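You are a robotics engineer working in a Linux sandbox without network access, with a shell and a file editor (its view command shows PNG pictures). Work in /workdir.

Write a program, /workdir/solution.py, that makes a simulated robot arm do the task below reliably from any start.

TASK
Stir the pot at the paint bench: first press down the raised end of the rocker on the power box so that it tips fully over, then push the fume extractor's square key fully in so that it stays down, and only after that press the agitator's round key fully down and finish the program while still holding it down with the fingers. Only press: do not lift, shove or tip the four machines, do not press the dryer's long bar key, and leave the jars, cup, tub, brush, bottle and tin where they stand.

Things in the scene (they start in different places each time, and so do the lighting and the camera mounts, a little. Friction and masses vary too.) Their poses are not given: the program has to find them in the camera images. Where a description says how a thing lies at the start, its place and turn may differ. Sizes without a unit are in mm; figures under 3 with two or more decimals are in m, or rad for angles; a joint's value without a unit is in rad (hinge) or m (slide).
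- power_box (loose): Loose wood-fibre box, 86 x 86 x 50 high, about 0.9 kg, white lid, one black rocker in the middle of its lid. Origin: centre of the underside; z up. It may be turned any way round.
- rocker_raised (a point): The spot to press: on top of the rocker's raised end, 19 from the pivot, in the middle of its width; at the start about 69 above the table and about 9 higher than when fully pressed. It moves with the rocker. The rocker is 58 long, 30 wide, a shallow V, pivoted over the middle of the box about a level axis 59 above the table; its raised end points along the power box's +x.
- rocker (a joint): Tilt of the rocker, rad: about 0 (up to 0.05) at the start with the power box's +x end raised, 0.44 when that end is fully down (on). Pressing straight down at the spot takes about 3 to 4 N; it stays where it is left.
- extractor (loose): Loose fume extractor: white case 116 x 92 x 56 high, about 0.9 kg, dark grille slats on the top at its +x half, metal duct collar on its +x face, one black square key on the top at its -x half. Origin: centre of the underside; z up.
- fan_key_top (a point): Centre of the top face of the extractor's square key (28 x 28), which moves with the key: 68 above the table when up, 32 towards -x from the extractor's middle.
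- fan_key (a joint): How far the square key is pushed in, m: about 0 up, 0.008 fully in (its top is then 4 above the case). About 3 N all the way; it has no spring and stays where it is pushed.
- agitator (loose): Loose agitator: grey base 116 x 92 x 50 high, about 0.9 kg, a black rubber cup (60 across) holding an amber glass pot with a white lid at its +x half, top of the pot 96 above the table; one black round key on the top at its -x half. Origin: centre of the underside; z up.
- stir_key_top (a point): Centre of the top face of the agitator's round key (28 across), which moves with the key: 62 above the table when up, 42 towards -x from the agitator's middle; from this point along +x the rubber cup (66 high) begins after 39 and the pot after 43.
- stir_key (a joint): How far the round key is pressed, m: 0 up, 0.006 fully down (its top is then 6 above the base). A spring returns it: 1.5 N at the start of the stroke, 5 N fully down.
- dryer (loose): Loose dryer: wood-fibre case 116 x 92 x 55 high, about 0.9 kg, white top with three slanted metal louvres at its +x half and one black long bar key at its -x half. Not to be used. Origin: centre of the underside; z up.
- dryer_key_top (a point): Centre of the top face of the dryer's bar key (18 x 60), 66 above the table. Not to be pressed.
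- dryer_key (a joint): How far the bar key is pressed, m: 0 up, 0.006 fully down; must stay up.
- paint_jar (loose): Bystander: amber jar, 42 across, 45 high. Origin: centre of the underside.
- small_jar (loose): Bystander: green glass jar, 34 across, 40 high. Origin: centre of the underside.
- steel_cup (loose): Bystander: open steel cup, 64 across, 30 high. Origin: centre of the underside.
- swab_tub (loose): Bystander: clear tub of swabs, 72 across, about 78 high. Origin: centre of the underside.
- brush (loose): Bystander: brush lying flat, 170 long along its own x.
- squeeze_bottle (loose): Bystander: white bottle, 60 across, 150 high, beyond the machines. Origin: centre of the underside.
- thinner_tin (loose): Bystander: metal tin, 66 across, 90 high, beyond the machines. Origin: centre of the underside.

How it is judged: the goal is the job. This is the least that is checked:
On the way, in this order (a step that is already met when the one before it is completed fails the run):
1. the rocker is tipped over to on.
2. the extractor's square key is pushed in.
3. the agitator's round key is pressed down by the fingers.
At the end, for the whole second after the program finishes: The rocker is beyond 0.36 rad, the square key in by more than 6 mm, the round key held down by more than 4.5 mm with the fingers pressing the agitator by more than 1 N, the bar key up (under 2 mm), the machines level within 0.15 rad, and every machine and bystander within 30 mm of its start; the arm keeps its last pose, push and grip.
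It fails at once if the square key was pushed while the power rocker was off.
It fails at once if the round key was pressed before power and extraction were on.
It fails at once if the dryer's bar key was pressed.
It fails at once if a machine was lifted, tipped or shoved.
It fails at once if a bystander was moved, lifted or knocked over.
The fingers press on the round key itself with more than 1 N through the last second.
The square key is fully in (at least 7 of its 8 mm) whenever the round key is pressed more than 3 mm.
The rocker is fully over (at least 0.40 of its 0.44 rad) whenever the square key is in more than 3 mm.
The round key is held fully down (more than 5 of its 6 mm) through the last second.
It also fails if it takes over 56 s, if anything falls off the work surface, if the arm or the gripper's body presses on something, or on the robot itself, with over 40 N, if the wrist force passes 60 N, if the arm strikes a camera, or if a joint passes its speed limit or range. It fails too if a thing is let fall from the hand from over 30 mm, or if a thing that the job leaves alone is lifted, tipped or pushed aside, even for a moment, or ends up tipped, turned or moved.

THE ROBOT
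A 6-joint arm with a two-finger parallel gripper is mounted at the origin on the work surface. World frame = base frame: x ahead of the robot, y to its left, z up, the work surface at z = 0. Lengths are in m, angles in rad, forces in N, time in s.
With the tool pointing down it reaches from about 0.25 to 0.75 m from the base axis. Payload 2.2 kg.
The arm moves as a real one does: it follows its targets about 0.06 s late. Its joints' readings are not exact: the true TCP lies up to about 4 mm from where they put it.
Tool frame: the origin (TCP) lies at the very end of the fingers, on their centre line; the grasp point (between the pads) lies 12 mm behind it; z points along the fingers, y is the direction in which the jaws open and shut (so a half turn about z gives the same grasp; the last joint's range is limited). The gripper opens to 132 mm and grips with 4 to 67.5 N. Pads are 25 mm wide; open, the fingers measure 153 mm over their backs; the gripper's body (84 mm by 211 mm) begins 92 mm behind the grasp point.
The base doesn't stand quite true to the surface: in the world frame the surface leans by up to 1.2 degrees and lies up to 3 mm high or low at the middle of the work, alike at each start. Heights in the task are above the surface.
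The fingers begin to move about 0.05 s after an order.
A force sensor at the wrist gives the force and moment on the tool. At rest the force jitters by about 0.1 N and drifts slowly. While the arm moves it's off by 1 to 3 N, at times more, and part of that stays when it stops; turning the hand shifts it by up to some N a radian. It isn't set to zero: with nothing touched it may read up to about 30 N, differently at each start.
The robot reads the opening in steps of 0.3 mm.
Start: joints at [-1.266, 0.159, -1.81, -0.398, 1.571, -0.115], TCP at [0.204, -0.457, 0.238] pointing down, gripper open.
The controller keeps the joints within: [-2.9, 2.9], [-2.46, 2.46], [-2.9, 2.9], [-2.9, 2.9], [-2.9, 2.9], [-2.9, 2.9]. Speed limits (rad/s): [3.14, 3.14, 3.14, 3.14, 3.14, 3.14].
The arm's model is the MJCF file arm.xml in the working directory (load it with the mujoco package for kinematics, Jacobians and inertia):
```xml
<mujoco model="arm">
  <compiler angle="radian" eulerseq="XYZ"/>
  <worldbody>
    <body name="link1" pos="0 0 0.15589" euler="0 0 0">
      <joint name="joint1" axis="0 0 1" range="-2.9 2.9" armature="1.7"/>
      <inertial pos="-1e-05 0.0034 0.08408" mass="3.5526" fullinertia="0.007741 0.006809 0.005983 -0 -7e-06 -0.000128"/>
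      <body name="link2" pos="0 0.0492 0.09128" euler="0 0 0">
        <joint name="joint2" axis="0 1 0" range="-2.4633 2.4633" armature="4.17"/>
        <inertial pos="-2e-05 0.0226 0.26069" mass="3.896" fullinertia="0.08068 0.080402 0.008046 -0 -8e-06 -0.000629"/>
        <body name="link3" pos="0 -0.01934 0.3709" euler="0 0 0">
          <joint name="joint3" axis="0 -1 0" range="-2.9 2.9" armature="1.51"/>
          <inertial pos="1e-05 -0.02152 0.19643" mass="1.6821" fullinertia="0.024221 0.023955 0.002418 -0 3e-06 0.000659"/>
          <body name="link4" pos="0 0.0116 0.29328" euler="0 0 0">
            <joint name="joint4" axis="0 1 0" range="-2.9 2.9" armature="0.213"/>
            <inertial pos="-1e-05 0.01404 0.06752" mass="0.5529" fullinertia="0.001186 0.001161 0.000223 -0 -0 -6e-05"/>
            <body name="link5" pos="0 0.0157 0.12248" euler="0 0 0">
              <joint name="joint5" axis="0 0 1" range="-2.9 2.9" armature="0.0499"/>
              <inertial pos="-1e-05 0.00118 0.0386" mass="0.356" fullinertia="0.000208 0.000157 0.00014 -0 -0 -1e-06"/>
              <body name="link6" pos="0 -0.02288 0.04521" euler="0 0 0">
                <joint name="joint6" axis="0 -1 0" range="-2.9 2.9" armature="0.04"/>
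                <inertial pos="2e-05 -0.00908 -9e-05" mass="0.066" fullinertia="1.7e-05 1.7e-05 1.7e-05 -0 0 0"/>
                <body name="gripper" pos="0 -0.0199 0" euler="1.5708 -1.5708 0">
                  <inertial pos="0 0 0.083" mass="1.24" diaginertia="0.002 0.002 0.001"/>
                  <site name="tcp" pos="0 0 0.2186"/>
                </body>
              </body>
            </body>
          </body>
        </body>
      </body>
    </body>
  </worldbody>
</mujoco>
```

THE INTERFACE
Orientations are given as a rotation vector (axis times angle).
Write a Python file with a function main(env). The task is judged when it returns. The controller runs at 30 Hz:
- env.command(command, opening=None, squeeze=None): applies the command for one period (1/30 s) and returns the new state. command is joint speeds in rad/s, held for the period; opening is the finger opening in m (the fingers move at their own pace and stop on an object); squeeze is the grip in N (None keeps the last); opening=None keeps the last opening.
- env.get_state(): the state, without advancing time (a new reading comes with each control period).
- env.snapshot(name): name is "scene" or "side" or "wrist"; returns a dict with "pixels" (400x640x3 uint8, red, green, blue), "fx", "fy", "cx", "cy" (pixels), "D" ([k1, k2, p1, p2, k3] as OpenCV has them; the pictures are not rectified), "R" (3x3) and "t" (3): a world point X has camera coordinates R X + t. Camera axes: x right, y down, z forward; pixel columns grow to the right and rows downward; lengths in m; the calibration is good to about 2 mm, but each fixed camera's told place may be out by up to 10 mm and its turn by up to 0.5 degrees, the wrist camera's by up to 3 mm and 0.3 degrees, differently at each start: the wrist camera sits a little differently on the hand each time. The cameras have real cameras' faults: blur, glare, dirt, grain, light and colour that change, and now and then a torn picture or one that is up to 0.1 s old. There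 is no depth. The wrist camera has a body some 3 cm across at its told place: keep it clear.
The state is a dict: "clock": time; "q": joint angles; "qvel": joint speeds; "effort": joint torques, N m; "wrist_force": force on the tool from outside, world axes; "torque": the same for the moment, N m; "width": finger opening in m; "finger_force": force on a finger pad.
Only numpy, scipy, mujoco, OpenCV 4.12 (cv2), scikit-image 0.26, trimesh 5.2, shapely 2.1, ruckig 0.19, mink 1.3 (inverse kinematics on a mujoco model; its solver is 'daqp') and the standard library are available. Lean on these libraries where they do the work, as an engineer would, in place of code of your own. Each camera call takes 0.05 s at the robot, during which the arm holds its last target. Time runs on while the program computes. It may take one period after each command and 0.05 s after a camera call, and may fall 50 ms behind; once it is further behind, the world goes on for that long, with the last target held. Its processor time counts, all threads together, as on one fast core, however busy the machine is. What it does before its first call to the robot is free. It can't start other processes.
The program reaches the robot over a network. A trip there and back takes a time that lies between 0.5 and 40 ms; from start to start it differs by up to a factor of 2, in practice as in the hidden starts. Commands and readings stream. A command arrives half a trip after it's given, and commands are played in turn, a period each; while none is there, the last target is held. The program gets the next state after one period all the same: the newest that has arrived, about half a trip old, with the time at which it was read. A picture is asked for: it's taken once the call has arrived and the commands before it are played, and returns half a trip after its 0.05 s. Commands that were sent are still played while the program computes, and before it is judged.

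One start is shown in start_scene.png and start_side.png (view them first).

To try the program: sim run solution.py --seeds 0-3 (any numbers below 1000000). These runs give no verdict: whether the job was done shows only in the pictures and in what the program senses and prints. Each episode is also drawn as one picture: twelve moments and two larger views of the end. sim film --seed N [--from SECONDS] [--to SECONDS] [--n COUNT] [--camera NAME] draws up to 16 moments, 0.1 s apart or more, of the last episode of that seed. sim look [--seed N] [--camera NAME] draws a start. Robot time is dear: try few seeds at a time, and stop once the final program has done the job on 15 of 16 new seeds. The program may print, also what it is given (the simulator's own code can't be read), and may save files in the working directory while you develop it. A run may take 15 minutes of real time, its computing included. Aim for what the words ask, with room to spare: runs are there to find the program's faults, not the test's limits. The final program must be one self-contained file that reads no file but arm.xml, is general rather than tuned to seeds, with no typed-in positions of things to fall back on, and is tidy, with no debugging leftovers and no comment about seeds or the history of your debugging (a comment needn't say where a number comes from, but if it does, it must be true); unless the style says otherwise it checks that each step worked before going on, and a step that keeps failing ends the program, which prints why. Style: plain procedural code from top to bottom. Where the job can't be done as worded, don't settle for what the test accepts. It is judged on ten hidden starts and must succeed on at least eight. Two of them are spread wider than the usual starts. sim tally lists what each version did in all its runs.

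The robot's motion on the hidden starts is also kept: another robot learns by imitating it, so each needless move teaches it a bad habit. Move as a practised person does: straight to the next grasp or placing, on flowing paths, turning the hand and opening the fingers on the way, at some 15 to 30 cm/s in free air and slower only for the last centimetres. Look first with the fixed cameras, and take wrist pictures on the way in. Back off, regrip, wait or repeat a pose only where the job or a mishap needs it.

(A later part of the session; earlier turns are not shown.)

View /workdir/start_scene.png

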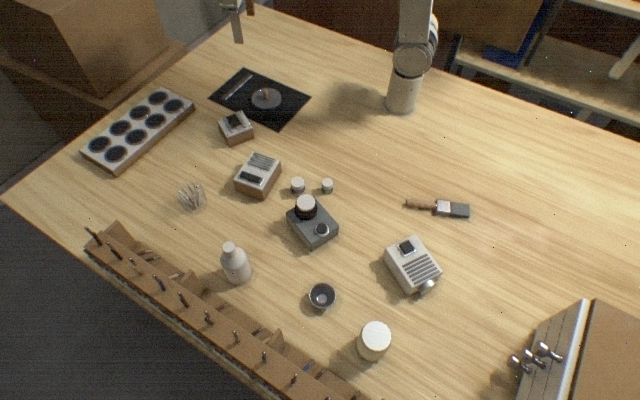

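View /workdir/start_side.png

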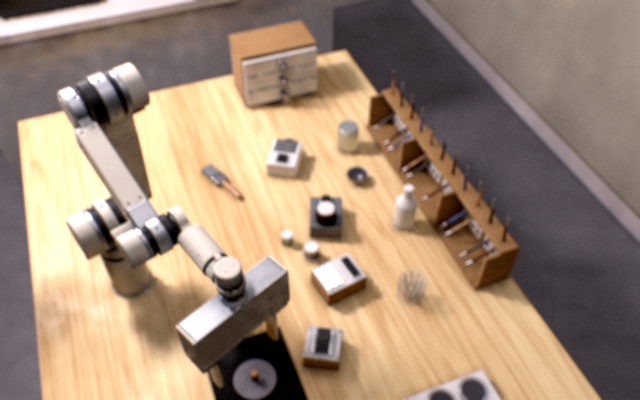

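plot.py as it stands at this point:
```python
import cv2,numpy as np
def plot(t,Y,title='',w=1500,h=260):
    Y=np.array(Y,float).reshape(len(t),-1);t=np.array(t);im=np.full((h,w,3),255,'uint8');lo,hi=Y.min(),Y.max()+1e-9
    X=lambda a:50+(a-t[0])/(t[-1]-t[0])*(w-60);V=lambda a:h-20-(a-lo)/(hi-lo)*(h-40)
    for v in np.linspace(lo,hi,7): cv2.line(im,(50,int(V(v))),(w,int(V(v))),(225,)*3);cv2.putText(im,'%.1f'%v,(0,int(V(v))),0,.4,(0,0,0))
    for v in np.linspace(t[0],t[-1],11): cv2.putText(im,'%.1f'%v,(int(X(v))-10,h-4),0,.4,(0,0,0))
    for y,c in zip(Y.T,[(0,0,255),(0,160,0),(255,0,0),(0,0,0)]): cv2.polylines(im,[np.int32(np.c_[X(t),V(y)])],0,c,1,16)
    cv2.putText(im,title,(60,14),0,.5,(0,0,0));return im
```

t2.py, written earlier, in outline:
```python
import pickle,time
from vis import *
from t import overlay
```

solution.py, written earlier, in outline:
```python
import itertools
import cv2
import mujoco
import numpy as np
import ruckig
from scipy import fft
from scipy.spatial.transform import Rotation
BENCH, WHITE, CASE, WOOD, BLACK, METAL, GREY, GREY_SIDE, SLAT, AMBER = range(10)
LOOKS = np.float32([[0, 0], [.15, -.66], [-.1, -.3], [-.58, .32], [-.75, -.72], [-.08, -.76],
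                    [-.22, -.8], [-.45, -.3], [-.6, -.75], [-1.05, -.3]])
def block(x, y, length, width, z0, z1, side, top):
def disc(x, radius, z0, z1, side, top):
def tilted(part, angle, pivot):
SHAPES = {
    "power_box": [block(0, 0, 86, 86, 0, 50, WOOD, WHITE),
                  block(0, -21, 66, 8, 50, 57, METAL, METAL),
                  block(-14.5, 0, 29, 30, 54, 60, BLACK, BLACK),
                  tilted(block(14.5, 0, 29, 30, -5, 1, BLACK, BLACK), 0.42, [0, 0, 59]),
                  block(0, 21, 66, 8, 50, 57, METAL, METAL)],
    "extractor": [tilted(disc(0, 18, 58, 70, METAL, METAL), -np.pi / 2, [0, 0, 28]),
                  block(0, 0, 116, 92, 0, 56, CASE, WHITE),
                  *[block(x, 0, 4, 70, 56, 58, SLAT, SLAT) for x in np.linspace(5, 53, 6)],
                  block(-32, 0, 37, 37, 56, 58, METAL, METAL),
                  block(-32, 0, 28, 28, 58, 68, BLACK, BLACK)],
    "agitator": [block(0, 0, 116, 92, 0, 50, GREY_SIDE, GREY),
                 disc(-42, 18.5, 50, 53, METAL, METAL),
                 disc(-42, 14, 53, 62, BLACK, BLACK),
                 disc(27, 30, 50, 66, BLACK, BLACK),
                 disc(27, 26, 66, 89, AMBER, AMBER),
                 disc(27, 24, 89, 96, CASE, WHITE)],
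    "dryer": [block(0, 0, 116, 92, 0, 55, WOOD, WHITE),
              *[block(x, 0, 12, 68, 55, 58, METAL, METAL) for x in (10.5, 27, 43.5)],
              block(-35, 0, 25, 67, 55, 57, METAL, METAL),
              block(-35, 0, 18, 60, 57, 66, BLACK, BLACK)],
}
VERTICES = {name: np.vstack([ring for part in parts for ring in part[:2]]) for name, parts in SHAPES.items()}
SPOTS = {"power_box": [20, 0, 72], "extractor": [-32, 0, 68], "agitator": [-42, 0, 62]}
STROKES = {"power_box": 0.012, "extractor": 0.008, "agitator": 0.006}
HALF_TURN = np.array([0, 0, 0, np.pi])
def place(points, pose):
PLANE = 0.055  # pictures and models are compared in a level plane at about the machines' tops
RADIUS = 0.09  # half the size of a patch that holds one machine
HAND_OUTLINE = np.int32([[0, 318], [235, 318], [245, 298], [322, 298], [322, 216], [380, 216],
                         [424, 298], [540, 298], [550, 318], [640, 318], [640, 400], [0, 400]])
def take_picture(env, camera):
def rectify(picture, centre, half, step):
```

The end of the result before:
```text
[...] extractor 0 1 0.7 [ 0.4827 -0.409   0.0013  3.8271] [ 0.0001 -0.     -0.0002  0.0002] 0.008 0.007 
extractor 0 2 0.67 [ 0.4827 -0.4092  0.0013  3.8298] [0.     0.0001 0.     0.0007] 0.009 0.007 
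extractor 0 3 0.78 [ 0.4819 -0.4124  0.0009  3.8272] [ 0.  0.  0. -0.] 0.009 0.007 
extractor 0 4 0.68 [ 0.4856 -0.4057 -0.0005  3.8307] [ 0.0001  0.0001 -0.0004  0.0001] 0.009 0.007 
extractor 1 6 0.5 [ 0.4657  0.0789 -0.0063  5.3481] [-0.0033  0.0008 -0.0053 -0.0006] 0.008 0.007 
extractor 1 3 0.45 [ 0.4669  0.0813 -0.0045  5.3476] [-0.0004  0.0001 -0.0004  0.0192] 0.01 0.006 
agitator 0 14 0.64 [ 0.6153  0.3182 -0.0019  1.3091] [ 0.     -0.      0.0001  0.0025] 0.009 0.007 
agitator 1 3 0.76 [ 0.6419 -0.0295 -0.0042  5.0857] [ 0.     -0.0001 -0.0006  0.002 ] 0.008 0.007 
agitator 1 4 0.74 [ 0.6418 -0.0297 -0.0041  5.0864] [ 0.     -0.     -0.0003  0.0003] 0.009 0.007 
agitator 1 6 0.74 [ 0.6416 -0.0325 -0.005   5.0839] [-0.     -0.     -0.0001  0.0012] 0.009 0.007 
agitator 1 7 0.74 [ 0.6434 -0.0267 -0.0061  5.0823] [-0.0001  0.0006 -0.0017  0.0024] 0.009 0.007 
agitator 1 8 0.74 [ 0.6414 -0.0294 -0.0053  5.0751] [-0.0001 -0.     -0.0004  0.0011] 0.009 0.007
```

```bash
cd /workdir; cat solution.py wrap.txt > dev.py; sim run dev.py --seeds 4-5; cat > pl.py <<'E'
import sys,pickle
from solution import *
from plot import plot
r=[]
for k in sys.argv[1:]:
    L=pickle.load(open(f'data/run_{k}.pkl','rb'));l=L['log'];t=np.array([s['clock'] for c,s in l]);F=np.array([s['wrist_force'] for c,s in l]);P=np.array([kinematics(s['q'])[0] for c,s in l])
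    Q=l[0][1]['q']+np.cumsum([c for c,s in l],0)/30;C=np.array([kinematics(q)[0] for q in Q])
    print('gaps',[(round(t[i],2),round(t[i+1]-t[i],3)) for i in range(len(t)-1) if t[i+1]-t[i]>.045],t[0],t[-1])
    r+=[plot(t,F-F[0],'F',1800,300),plot(t,np.c_[P[:,2],C[:,2]]*1000,'z',1800,220),plot(t,np.c_[np.gradient(P,axis=0)*3000,np.linalg.norm(np.gradient(P,axis=0),axis=1)*3000],'v cm/s',1800,220)]
    if len(sys.argv)<4:
      for i in range(len(t)):
        if P[i,2]<.082: print(round(t[i],2),np.round(P[i]*1000,1),round(C[i,2]*1000,1),np.round(F[i]-F[0],1))
cv2.imwrite('v.png',np.vstack(r))
E
python pl.py 26664 33585 > o.txt; head -150 o.txt; grep gaps o.txt
```

View /workdir/v.png

```text
seed 4: ran (14.72 s, 0.26 s of it while the program computed)
  peaks (forces smoothed over 0.04 s; joint_speed as a share of its limit): {'wrist_N': 51.36, 'joint_speed': 0.26}
  printed:
    seen: power_box 0.72, extractor 0.65, agitator 0.69, dryer 0.75
    power_box: match 0.73, at [ 4.1920e-01 -2.8090e-01  8.0000e-04  3.8213e+00], [ 0.0072  0.0026  0.0008 -0.0057] from the guess
    votes 1.808856725692749 0.25520941615104675
    power_box: stroke 11.1 mm, stop 7.9 below the top
    extractor: match 0.75, at [ 0.5465  0.0498 -0.0088  5.8792], [ 0.008   0.0028 -0.0088  0.0196] from the guess
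    extractor: stroke 8.1 mm, stop 0.4 below the top
    agitator: match 0.80, at [ 0.5319  0.2415 -0.0084  1.6926], [ 0.0064  0.004  -0.0084 -0.0399] from the guess
    agitator: stroke 6.2 mm, stop 0.6 below the top
    key 26664
seed 5: ran (17.57 s, 0.24 s of it while the program computed)
  peaks (forces smoothed over 0.04 s; joint_speed as a share of its limit): {'wrist_N': 21.17, 'joint_speed': 0.26}
  printed:
    seen: power_box 0.73, extractor 0.65, agitator 0.78, dryer 0.71
    power_box: match 0.69, at [ 0.6318  0.2552 -0.0071  2.8859], [ 0.0013  0.0007 -0.0071  0.0061] from the guess
    votes -0.04300410859286785 0.12799647450447083
    power_box: stroke 0.9 mm, stop 6.7 below the top
    extractor: match 0.72, at [ 0.6107 -0.1461 -0.0036  1.3826], [ 0.0002 -0.0036 -0.0036 -0.0264] from the guess
    extractor: stroke 8.0 mm, stop 1.8 below the top
    agitator: match 0.72, at [ 5.5880e-01 -3.2760e-01 -2.1000e-03  4.2757e+00], [-0.0017 -0.0006 -0.0021 -0.0131] from the guess
    agitator: stroke 6.8 mm, stop -0.3 below the top
    key 33585
seed 4 drawn, picture: /workdir/pics/film_18_4.png
seed 5 drawn, picture: /workdir/pics/film_18_5.png
2 run
gaps [(np.float64(1.8), np.float64(0.083)), (np.float64(7.05), np.float64(0.092)), (np.float64(10.14), np.float64(0.083))] 0.4 13.425
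3.08 [ 402.7 -295.    81.5] 79.4 [ 0.1  0.1 -0.3]
3.12 [ 402.6 -295.    80.7] 78.6 [-0.   0.2  0.2]
3.15 [ 402.6 -294.9   79.9] 77.9 [0.1 0.1 0.3]
3.18 [ 402.6 -294.9   79.1] 77.2 [0.5 0.1 0.3]
3.22 [ 402.6 -294.9   78.4] 76.4 [0.4 0.3 0.2]
3.25 [ 402.6 -294.9   77.6] 75.7 [ 0.3  0.3 -0.2]
3.28 [ 402.6 -294.9   76.9] 75.0 [0.4 0.1 0.2]
3.32 [ 402.6 -294.9   76.1] 74.2 [ 0.4 -0.   0.5]
3.35 [ 402.6 -295.1   75.5] 73.5 [-2.1  0.4  3.9]
3.38 [ 402.5 -295.2   74.8] 72.8 [-3.9 -0.8  4.1]
3.42 [ 402.5 -295.3   74.2] 72.0 [-3.7 -2.   3.8]
3.45 [ 402.6 -295.4   73.5] 71.3 [-2.6 -1.8  3.8]
3.48 [ 402.7 -295.5   72.9] 70.6 [-2.6 -1.2  3.7]
3.52 [ 402.7 -295.5   72.2] 69.8 [-2.4 -1.4  3.7]
3.55 [ 402.7 -295.5   71.4] 69.1 [-2.8 -2.3  3.4]
3.58 [ 402.7 -295.5   70.7] 68.4 [-2.4 -2.2  3.5]
3.62 [ 402.7 -295.5   69.9] 67.6 [-1.7 -1.7  3. ]
3.65 [ 402.7 -295.5   69.1] 66.9 [-2.4 -2.4  2.4]
3.68 [ 402.7 -295.5   68.3] 66.2 [-1.5 -2.   2.8]
3.72 [ 402.7 -295.5   67.6] 65.4 [-1.5 -2.5  3.1]
3.75 [ 402.7 -295.5   66.8] 64.7 [-1.8 -2.1  4.3]
3.78 [ 402.6 -295.5   66.1] 64.0 [-4.5 -2.1  6.4]
3.82 [ 402.6 -295.6   65.5] 63.2 [-5.7 -3.3  6.8]
3.85 [ 402.6 -295.7   65. ] 62.5 [-11.4   0.4  18.5]
3.88 [ 402.8 -295.9   64.7] 61.8 [-18.7   6.6  31. ]
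3.92 [ 402.8 -296.    64.6] 61.3 [-22.8   9.7  39. ]
3.95 [ 402.9 -296.    64.5] 61.2 [-24.8  11.7  43.2]
3.98 [ 402.9 -296.    64.5] 61.3 [-24.8  11.8  43.5]
4.02 [ 402.8 -296.    64.5] 61.5 [-24.6  11.7  43.6]
4.05 [ 402.8 -296.    64.5] 62.0 [-24.5  11.6  43.6]
4.08 [ 402.8 -296.    64.5] 62.9 [-24.6  11.7  43.5]
4.12 [ 402.8 -296.    64.5] 64.4 [-24.5  11.6  43.3]
4.15 [ 402.7 -295.9   64.6] 66.8 [-16.7   5.   31.5]
4.18 [ 402.4 -295.5   65.1] 70.1 [ 0.5 -8.9  6.6]
4.22 [ 401.5 -293.8   65.5] 74.3 [ 2.2  0.4 -0.6]
4.25 [ 399.6 -292.1   66.5] 79.4 [-0.5 -0.3 -3.1]
4.28 [ 398.3 -290.9   69.1] 85.3 [ 0.   0.3 -3.7]
4.32 [ 397.8 -290.3   73.5] 92.1 [-0.1  0.1 -3.2]
4.35 [ 397.7 -290.3   79.4] 99.3 [-0.4 -0.  -2.3]
7.74 [510.7  65.7  80.8] 77.7 [ 1.1 -0.3 -0.2]
7.78 [512.9  65.2  77.5] 75.9 [ 1.4 -0.8 -0.5]
7.81 [514.5  64.6  74.9] 74.6 [ 1.4 -0.2 -1.4]
7.84 [515.7  64.   73.1] 73.7 [ 0.8 -0.1 -0.9]
7.88 [516.7  63.3  72.1] 72.9 [ 1.3 -0.  -0.5]
7.91 [517.4  62.6  71.7] 72.2 [ 0.6  0.3 -0.3]
7.94 [518.1  62.1  71.6] 71.5 [ 0.4  0.4 -0.1]
7.98 [518.6  61.7  71.5] 70.7 [ 0.1  0.1 -0.4]
8.01 [519.2  61.4  71.4] 70.0 [0.2 0.1 0.1]
8.04 [519.7  61.2  71.3] 69.3 [ 0.3 -0.1  0.1]
8.07 [520.2  61.   71. ] 68.5 [ 0.2 -0.3 -0.3]
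8.11 [520.7  60.9  70.8] 67.8 [ 0.1 -0.2 -0.2]
8.14 [521.2  60.8  70.5] 67.1 [ 0.2 -0.4  0.1]
8.18 [521.7  60.8  70.3] 66.3 [ 0.5 -0.4  0.1]
8.21 [521.8  60.8  69.9] 65.6 [ 1.  -0.2  0.3]
8.24 [521.5  60.8  69.1] 64.9 [ 0.8 -0.1  0.5]
8.28 [520.7  60.8  68.1] 64.1 [0.5 0.2 0.2]
8.31 [519.7  60.8  66.9] 63.4 [0.6 0.2 0.2]
8.34 [519.   60.8  65.9] 62.7 [2.2 0.4 1.5]
8.38 [519.   60.8  65.5] 61.9 [1.4 0.4 2.8]
8.41 [519.   60.8  64.9] 61.2 [2.3 0.1 2.9]
8.44 [519.   60.8  64.3] 60.5 [3.4 0.2 3. ]
8.48 [518.8  60.8  63.6] 59.7 [3.1 0.1 3.1]
8.51 [518.5  60.8  62.7] 59.0 [2.5 0.  2.7]
8.54 [517.9  60.7  61.7] 58.3 [2.3 0.2 2.8]
8.57 [517.4  60.7  60.6] 57.5 [ 2.3 -0.1  2.5]
8.61 [517.1  60.7  59.6] 56.8 [ 2.7 -0.3  2.6]
8.64 [517.   60.6  58.8] 56.1 [-0.2 -0.6 12.4]
8.68 [517.2  60.6  58.6] 55.4 [-16.4  -0.3  34. ]
8.71 [517.3  60.6  58.6] 54.9 [-21.6  -0.5  40.8]
8.74 [517.5  60.6  58.6] 54.8 [-16.2   0.4  33.5]
8.78 [517.7  60.6  58.6] 54.9 [-15.7   0.7  34. ]
8.81 [517.7  60.6  58.6] 55.1 [-15.8   0.6  33.2]
8.84 [517.7  60.6  58.6] 55.6 [-15.7   0.7  33.1]
8.88 [517.7  60.6  58.6] 56.4 [-15.7   0.6  33.1]
8.91 [517.7  60.6  58.6] 58.0 [-15.7   0.7  33.3]
8.94 [517.6  60.7  58.7] 60.4 [-6.3  1.4 24.1]
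8.98 [516.9  60.6  58.9] 63.7 [6.2 0.8 5.1]
9.01 [514.7  60.5  59. ] 67.9 [ 1.6 -0.5  0.3]
9.04 [511.7  60.5  59.7] 73.0 [-0.6 -0.3 -1.4]
9.07 [509.6  60.5  62.1] 78.9 [-0.7  0.  -1.7]
9.11 [508.6  60.5  66.4] 85.7 [-0.3 -0.9 -1.1]
9.14 [508.5  60.5  72.3] 93.1 [ 0.3 -1.  -0.2]
9.18 [508.9  60.5  79.4] 101.0 [-0.6  0.2 -0.2]
10.96 [530.7 201.7  81.9] 75.9 [ 1.2 -0.2  0.3]
10.99 [531.3 201.8  77.5] 72.9 [ 1.   0.9 -0.5]
11.02 [531.6 201.7  73.3] 70.8 [0.6 0.9 0.1]
11.06 [531.7 201.2  69.6] 69.4 [-0.2  1.  -0.8]
11.09 [532.  200.6  66.9] 68.4 [ 0.1 -0.2 -1.1]
11.12 [532.9 200.1  65.5] 67.6 [-0.  -0.2 -0.8]
11.16 [534.2 199.7  65.1] 66.9 [ 0.2 -0.4 -0.4]
11.19 [535.7 199.5  65.2] 66.1 [ 0.4 -0.5 -0.3]
11.22 [537.  199.3  65.4] 65.4 [ 0.3 -0.2  0.4]
11.26 [538.1 199.1  65.5] 64.7 [0.6 0.  0.4]
11.29 [538.7 198.9  65.4] 63.9 [ 0.5 -0.1  0.2]
11.32 [539.1 198.7  65. ] 63.2 [ 0.1 -0.2 -0.5]
11.36 [539.4 198.6  64.6] 62.5 [ 0.1 -0.2 -0.1]
11.39 [539.8 198.6  64.3] 61.7 [ 0.  -0.  -0.2]
11.42 [540.2 198.7  64. ] 61.0 [ 0.2 -0.1 -0.1]
11.46 [540.6 198.8  63.7] 60.3 [ 0.4  0.1 -0. ]
11.49 [541.1 199.   63.5] 59.5 [ 0.8 -0.  -0.2]
11.52 [541.3 199.   63.1] 58.8 [0.8 0.  0. ]
11.56 [541.  198.9  62.4] 58.1 [0.4 0.  0.3]
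11.59 [540.4 198.8  61.4] 57.3 [0.4 0.  0. ]
11.62 [539.5 198.5  60.2] 56.6 [ 0.2 -0.4 -0.3]
11.66 [538.7 198.3  59.1] 55.9 [ 0.8  0.3 -0.3]
11.69 [538.5 198.3  58.4] 55.1 [1.8 0.3 1.5]
11.72 [538.5 198.3  57.8] 54.4 [1.7 0.3 2.2]
11.76 [538.5 198.3  57.2] 53.7 [2.4 0.4 2.3]
11.79 [538.5 198.2  56.5] 52.9 [ 2.8 -0.   3. ]
11.82 [538.4 198.2  55.9] 52.2 [2.8 0.  3.4]
11.86 [538.4 198.2  55.1] 51.5 [ 3.  -0.2  3.8]
11.89 [538.4 198.2  54.4] 50.7 [ 3.  -0.2  4.5]
11.92 [538.4 198.2  53.6] 50.0 [ 3.5 -0.3  5.1]
11.96 [538.5 198.2  52.9] 49.3 [ 2.  -1.2 10.9]
11.99 [538.7 198.2  52.7] 48.6 [-8.5 -4.5 25.7]
12.02 [538.7 198.2  52.6] 48.1 [-13.5  -6.1  31.9]
12.06 [539.  198.3  52.6] 48.0 [-10.8  -5.1  29.1]
12.09 [539.1 198.3  52.7] 48.1 [-10.2  -4.9  28.3]
12.12 [539.1 198.3  52.7] 48.3 [-10.5  -5.   28. ]
12.16 [539.1 198.3  52.7] 48.3 [-10.4  -5.   28.1]
12.19 [539.1 198.3  52.7] 48.3 [-10.5  -5.   28. ]
12.22 [539.1 198.3  52.7] 48.3 [-10.5  -5.   28. ]
12.26 [539.1 198.3  52.7] 48.3 [-10.4  -4.9  28.1]
12.29 [539.1 198.3  52.7] 48.3 [-10.4  -5.   28. ]
12.32 [539.1 198.3  52.7] 48.3 [-10.5  -5.   28.1]
12.36 [539.1 198.3  52.7] 48.3 [-10.5  -5.   28.1]
12.39 [539.1 198.3  52.7] 48.3 [-10.5  -5.   28.1]
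12.42 [539.1 198.3  52.7] 48.3 [-10.5  -4.9  28. ]
12.46 [539.1 198.3  52.7] 48.3 [-10.4  -5.   28.1]
12.49 [539.1 198.3  52.7] 48.3 [-10.5  -5.   28. ]
12.52 [539.1 198.3  52.7] 48.3 [-10.4  -5.   28.1]
12.56 [539.1 198.3  52.7] 48.3 [-10.5  -5.   28. ]
12.59 [539.1 198.3  52.7] 48.3 [-10.4  -5.   28.2]
12.62 [539.1 198.3  52.7] 48.3 [-10.5  -5.   28.1]
12.66 [539.1 198.3  52.7] 48.3 [-10.5  -4.9  28.1]
12.69 [539.1 198.3  52.7] 48.3 [-10.4  -5.   28.1]
12.72 [539.1 198.3  52.7] 48.3 [-10.4  -5.   28.1]
12.76 [539.1 198.3  52.7] 48.3 [-10.4  -4.9  28.1]
12.79 [539.1 198.3  52.7] 48.3 [-10.4  -5.   28.1]
12.82 [539.1 198.3  52.7] 48.3 [-10.4  -5.   28.1]
12.86 [539.1 198.3  52.7] 48.3 [-10.4  -4.9  28.1]
12.89 [539.1 198.3  52.7] 48.3 [-10.4  -4.9  28.1]
12.92 [539.1 198.3  52.7] 48.3 [-10.5  -5.   28.1]
12.96 [539.1 198.3  52.7] 48.3 [-10.5  -5.   28. ]
12.99 [539.1 198.3  52.7] 48.3 [-10.4  -4.9  28.1]
13.02 [539.1 198.3  52.7] 48.3 [-10.5  -5.   28.2]
13.06 [539.1 198.3  52.7] 48.3 [-10.5  -5.1  28. ]
13.09 [539.1 198.3  52.7] 48.3 [-10.5  -5.1  28.1]
13.12 [539.1 198.3  52.7] 48.3 [-10.3  -5.   28.1]
gaps [(np.float64(1.8), np.float64(0.083)), (np.float64(7.05), np.float64(0.092)), (np.float64(10.14), np.float64(0.083))] 0.4 13.425
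gaps [(np.float64(4.02), np.float64(0.083)), (np.float64(9.3), np.float64(0.083)), (np.float64(13.22), np.float64(0.092))] 0.3833 16.275
```

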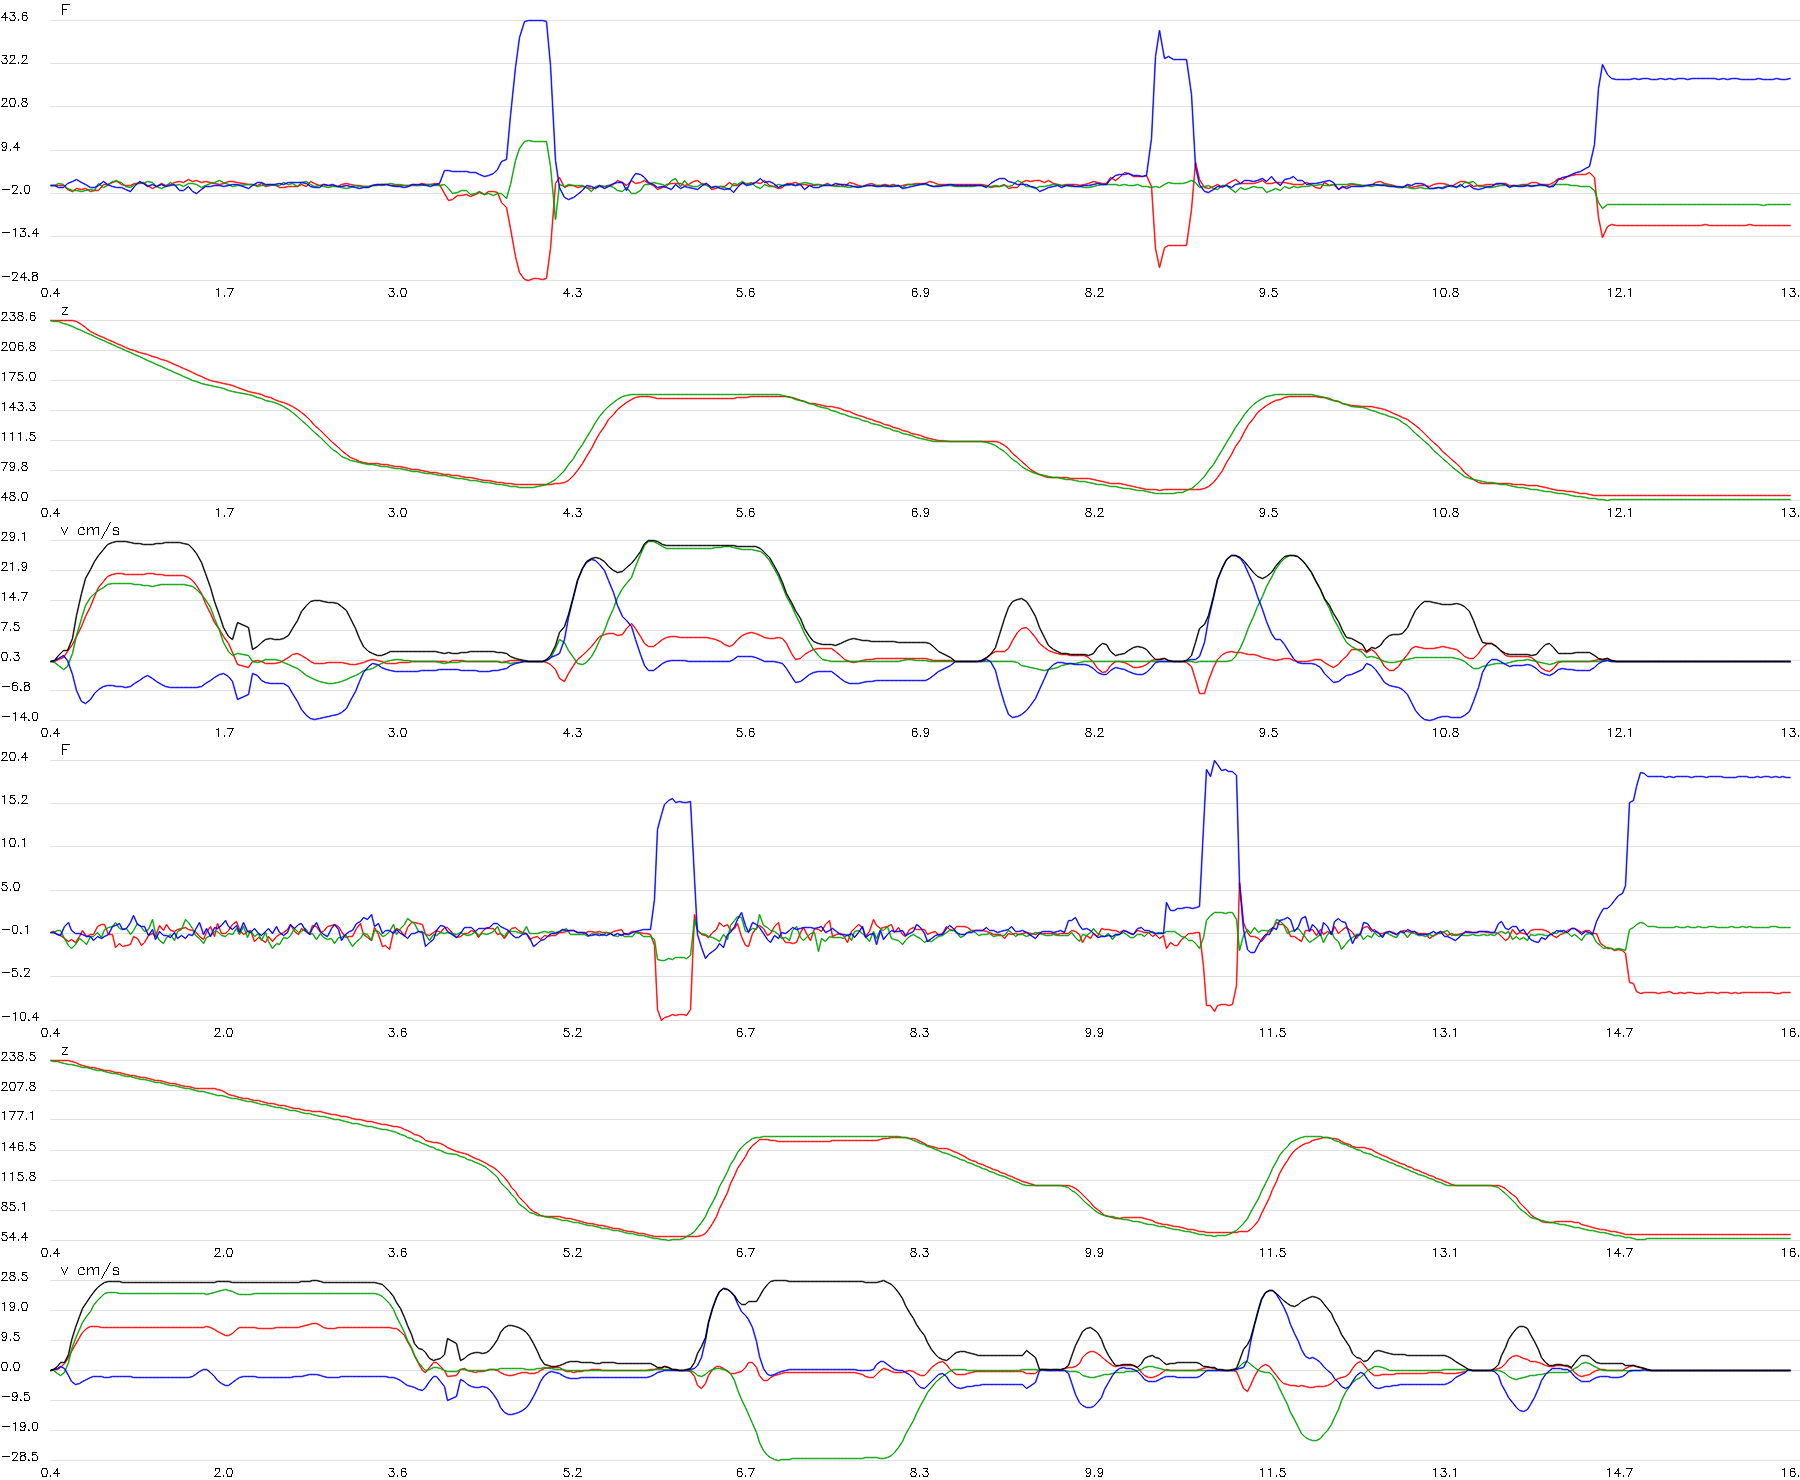

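```bash
cd /workdir; cat > rk.py <<'E'
import pickle,sys
import solution as S
from solution import *
from t2 import O
np.set_printoptions(suppress=True,linewidth=200)
class Env:
    def __init__(s,p): s.p=p
    def snapshot(s,n): return s.p
n='power_box';T=pickle.load(open('data/truth.pkl','rb'));V=[]
for f,t in T.items():
    d=pickle.load(open(f,'rb'));q=t[n]+(HALF_TURN if '33585' in f else 0)
    for cam,b in (('scene',1.2),('side',1.8)):
        p=take_picture(Env(d[cam][0]),cam);s,q1=search(p,n,q,.03,[0],.003);V.append([cam,rectify(p,q1,RADIUS,.0015),q1,b,[0,1,3]])
W=[(O[k][i][0],np.r_[q[:2],0,[.157,1.227][k]]) for nn,k,i,q in pickle.load(open('data/fits.pkl','rb')) if nn==n]
for k,q in (('26664',[.4192,-.2809,0,3.8213]),('33585',[.6318,.2552,0,2.8859+np.pi])):
    W.append((pickle.load(open(f'data/run_{k}.pkl','rb'))['pics'][2][1],np.array(q)))
for p,q in W: V.append(['wrist',rectify(take_picture(Env(p),'wrist'),q,RADIUS,.00125),q,.75,[0,1,2,3]])
def setm(p,well=0):
    a=tilted(block(-p['L']/2+p['e']/2,0,p['L']+p['e'],30,p['h']-p['th'],p['h'],BLACK,BLACK),p['a0']/100,[0,0,59])
    b=tilted(block(p['L']/2+p['e']/2,0,p['L']-p['e'],30,p['h']-p['th'],p['h'],BLACK,BLACK),p['a1']/100,[0,0,59])
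    w=[block(0,0,62,34,50,50,METAL,METAL)] if well==1 else [block(15,0,30,34,50,50,METAL,METAL)] if well==2 else [block(0,0,1,1,50,50,METAL,METAL)]
    SHAPES[n]=[block(0,0,86,86,0,50,WOOD,WHITE),*w,block(0,-21,66,8,50,p['rh'],METAL,METAL),a,b,block(0,21,66,8,50,p['rh'],METAL,METAL)]
    VERTICES[n]=np.vstack([r for part in SHAPES[n] for r in part[:2]])
def fit(v,q,b,ax,k=4):
    for _ in range(k): q=improve(v,n,q,b,ax)
    return q
def votes():
    out=[];ims=[]
    for cam,v,q,b,ax in V:
        F=[compare(v,n,fit(v,q+k*HALF_TURN,b,ax,5),b) for k in (0,1)]
        z=widen(np.any([(f[0]>=7)&(f[0]<=10) for f in F],0),.003/v['step'])&v['clear']
        out.append(np.log((F[1][4][z]**2).sum()/(F[0][4][z]**2).sum()))
        im=np.hstack([v['tone'],F[0][3],F[1][3]]);ims.append(cv2.resize(np.uint8(im/im.max()*255)[...,::-1],(900,300),interpolation=cv2.INTER_CUBIC))
    out=np.round(out,2);print(' scene',out[:28:2],'\n side',out[1:28:2],'\n wrist',out[28:]);return ims
if __name__=='__main__':
  well=int(sys.argv[1])
  P=dict(L=29,e=0,h=3.5,th=6,a0=10,a1=33,rh=57);setm(P,well);votes()
  for it in range(3):
    setm(P,well)
    for x in V: x[2]=fit(*x[1:]);f=compare(x[1],n,x[2],x[3])[0];x[1]['z']=widen((f>=5),4)&x[1]['clear']
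    def cost(p):
        setm(p,well);return sum(np.log((compare(v,n,q,b)[4][v['z']]**2).mean())*(2 if c=='wrist' else 1) for c,v,q,b,ax in V)
    best=cost(P)
    for k in P:
        for d in np.array([1,-1,.5,-.5])*(3 if k[0]=='a' else 1):
            while True:
                p=dict(P);p[k]+=d;c=cost(p)
                if c<best-1e-2:best,P=c,p
                else:break
  print({k:float(v) for k,v in P.items()},best);setm(P,well);ims=votes()
  cv2.imwrite(f'v{well}.png',np.vstack([np.hstack([ims[20],ims[21]]),np.hstack(ims[-2:]),np.hstack(ims[28:30]),np.hstack(ims[31:33])]))
E
for w in 0 1 2; do OMP_NUM_THREADS=1 python rk.py $w > o$w.txt & done; wait; tail -n 20 o?.txt
```

View /workdir/v2.png

```text
==> o0.txt <==
 scene [0.89 0.94 0.52 0.81 0.6  0.84 0.73 0.95 1.04 1.14 0.09 0.59 0.7  0.65] 
 side [ 0.77  0.01  0.59  0.48  0.44  0.4   0.55  0.14  0.37 -0.05  0.05  0.04  1.04  0.29] 
 wrist [ 0.65  0.11  0.18 -0.04  0.22  0.63  0.06 -0.12]
{'L': 29.5, 'e': 2.0, 'h': 1.0, 'th': 9.0, 'a0': 2.5, 'a1': 30.0, 'rh': 58.5} -49.760124
 scene [0.67 0.47 0.54 0.88 0.85 1.02 0.67 0.4  0.67 0.5  0.32 0.69 0.68 0.69] 
 side [ 0.82  0.1   0.54  0.44  0.69  0.45  0.61  0.13  0.38  0.08  0.14 -0.04  0.51  0.39] 
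 wrist [ 0.2   0.25  0.26  0.07  0.32 -0.21  0.04 -0.03]

==> o1.txt <==
 scene [0.88 0.71 0.34 0.7  0.57 0.8  0.79 0.85 0.82 0.96 0.33 1.05 0.87 0.99] 
 side [0.79 0.01 0.62 0.52 0.79 0.63 0.6  0.07 0.44 0.08 0.24 0.08 0.64 0.43] 
 wrist [0.88 0.51 0.57 0.16 0.25 0.21 0.18 0.1 ]
{'L': 28.5, 'e': 1.0, 'h': 2.0, 'th': 7.5, 'a0': 1.0, 'a1': 33.0, 'rh': 58.5} -54.545662
 scene [0.74 0.64 0.48 0.75 0.86 0.94 0.66 0.69 0.78 0.78 0.31 1.05 0.95 0.85] 
 side [0.62 0.16 0.52 0.45 0.82 0.52 0.58 0.08 0.44 0.11 0.29 0.13 0.49 0.51] 
 wrist [ 0.52  0.39  0.52  0.1   0.17  0.09  0.13 -0.  ]

==> o2.txt <==
 scene [0.75 0.8  0.24 0.57 0.57 0.71 0.74 0.88 0.62 0.92 0.41 1.16 0.86 1.04] 
 side [0.85 0.11 0.66 0.6  0.93 0.56 0.68 0.02 0.48 0.06 0.36 0.08 0.51 0.52] 
 wrist [ 0.84  0.68  0.8   0.2   0.32 -0.1   0.14  0.15]
{'L': 29.0, 'e': 2.0, 'h': 2.5, 'th': 7.5, 'a0': 7.0, 'a1': 34.5, 'rh': 58.5} -53.416737
 scene [0.73 0.75 0.36 0.67 0.85 1.   0.69 0.77 0.79 0.89 0.47 1.29 1.   1.06] 
 side [0.8  0.15 0.65 0.54 0.99 0.58 0.63 0.07 0.5  0.13 0.36 0.11 0.49 0.57] 
 wrist [ 0.55  0.62  0.79  0.21  0.27 -0.23  0.2   0.19]
```

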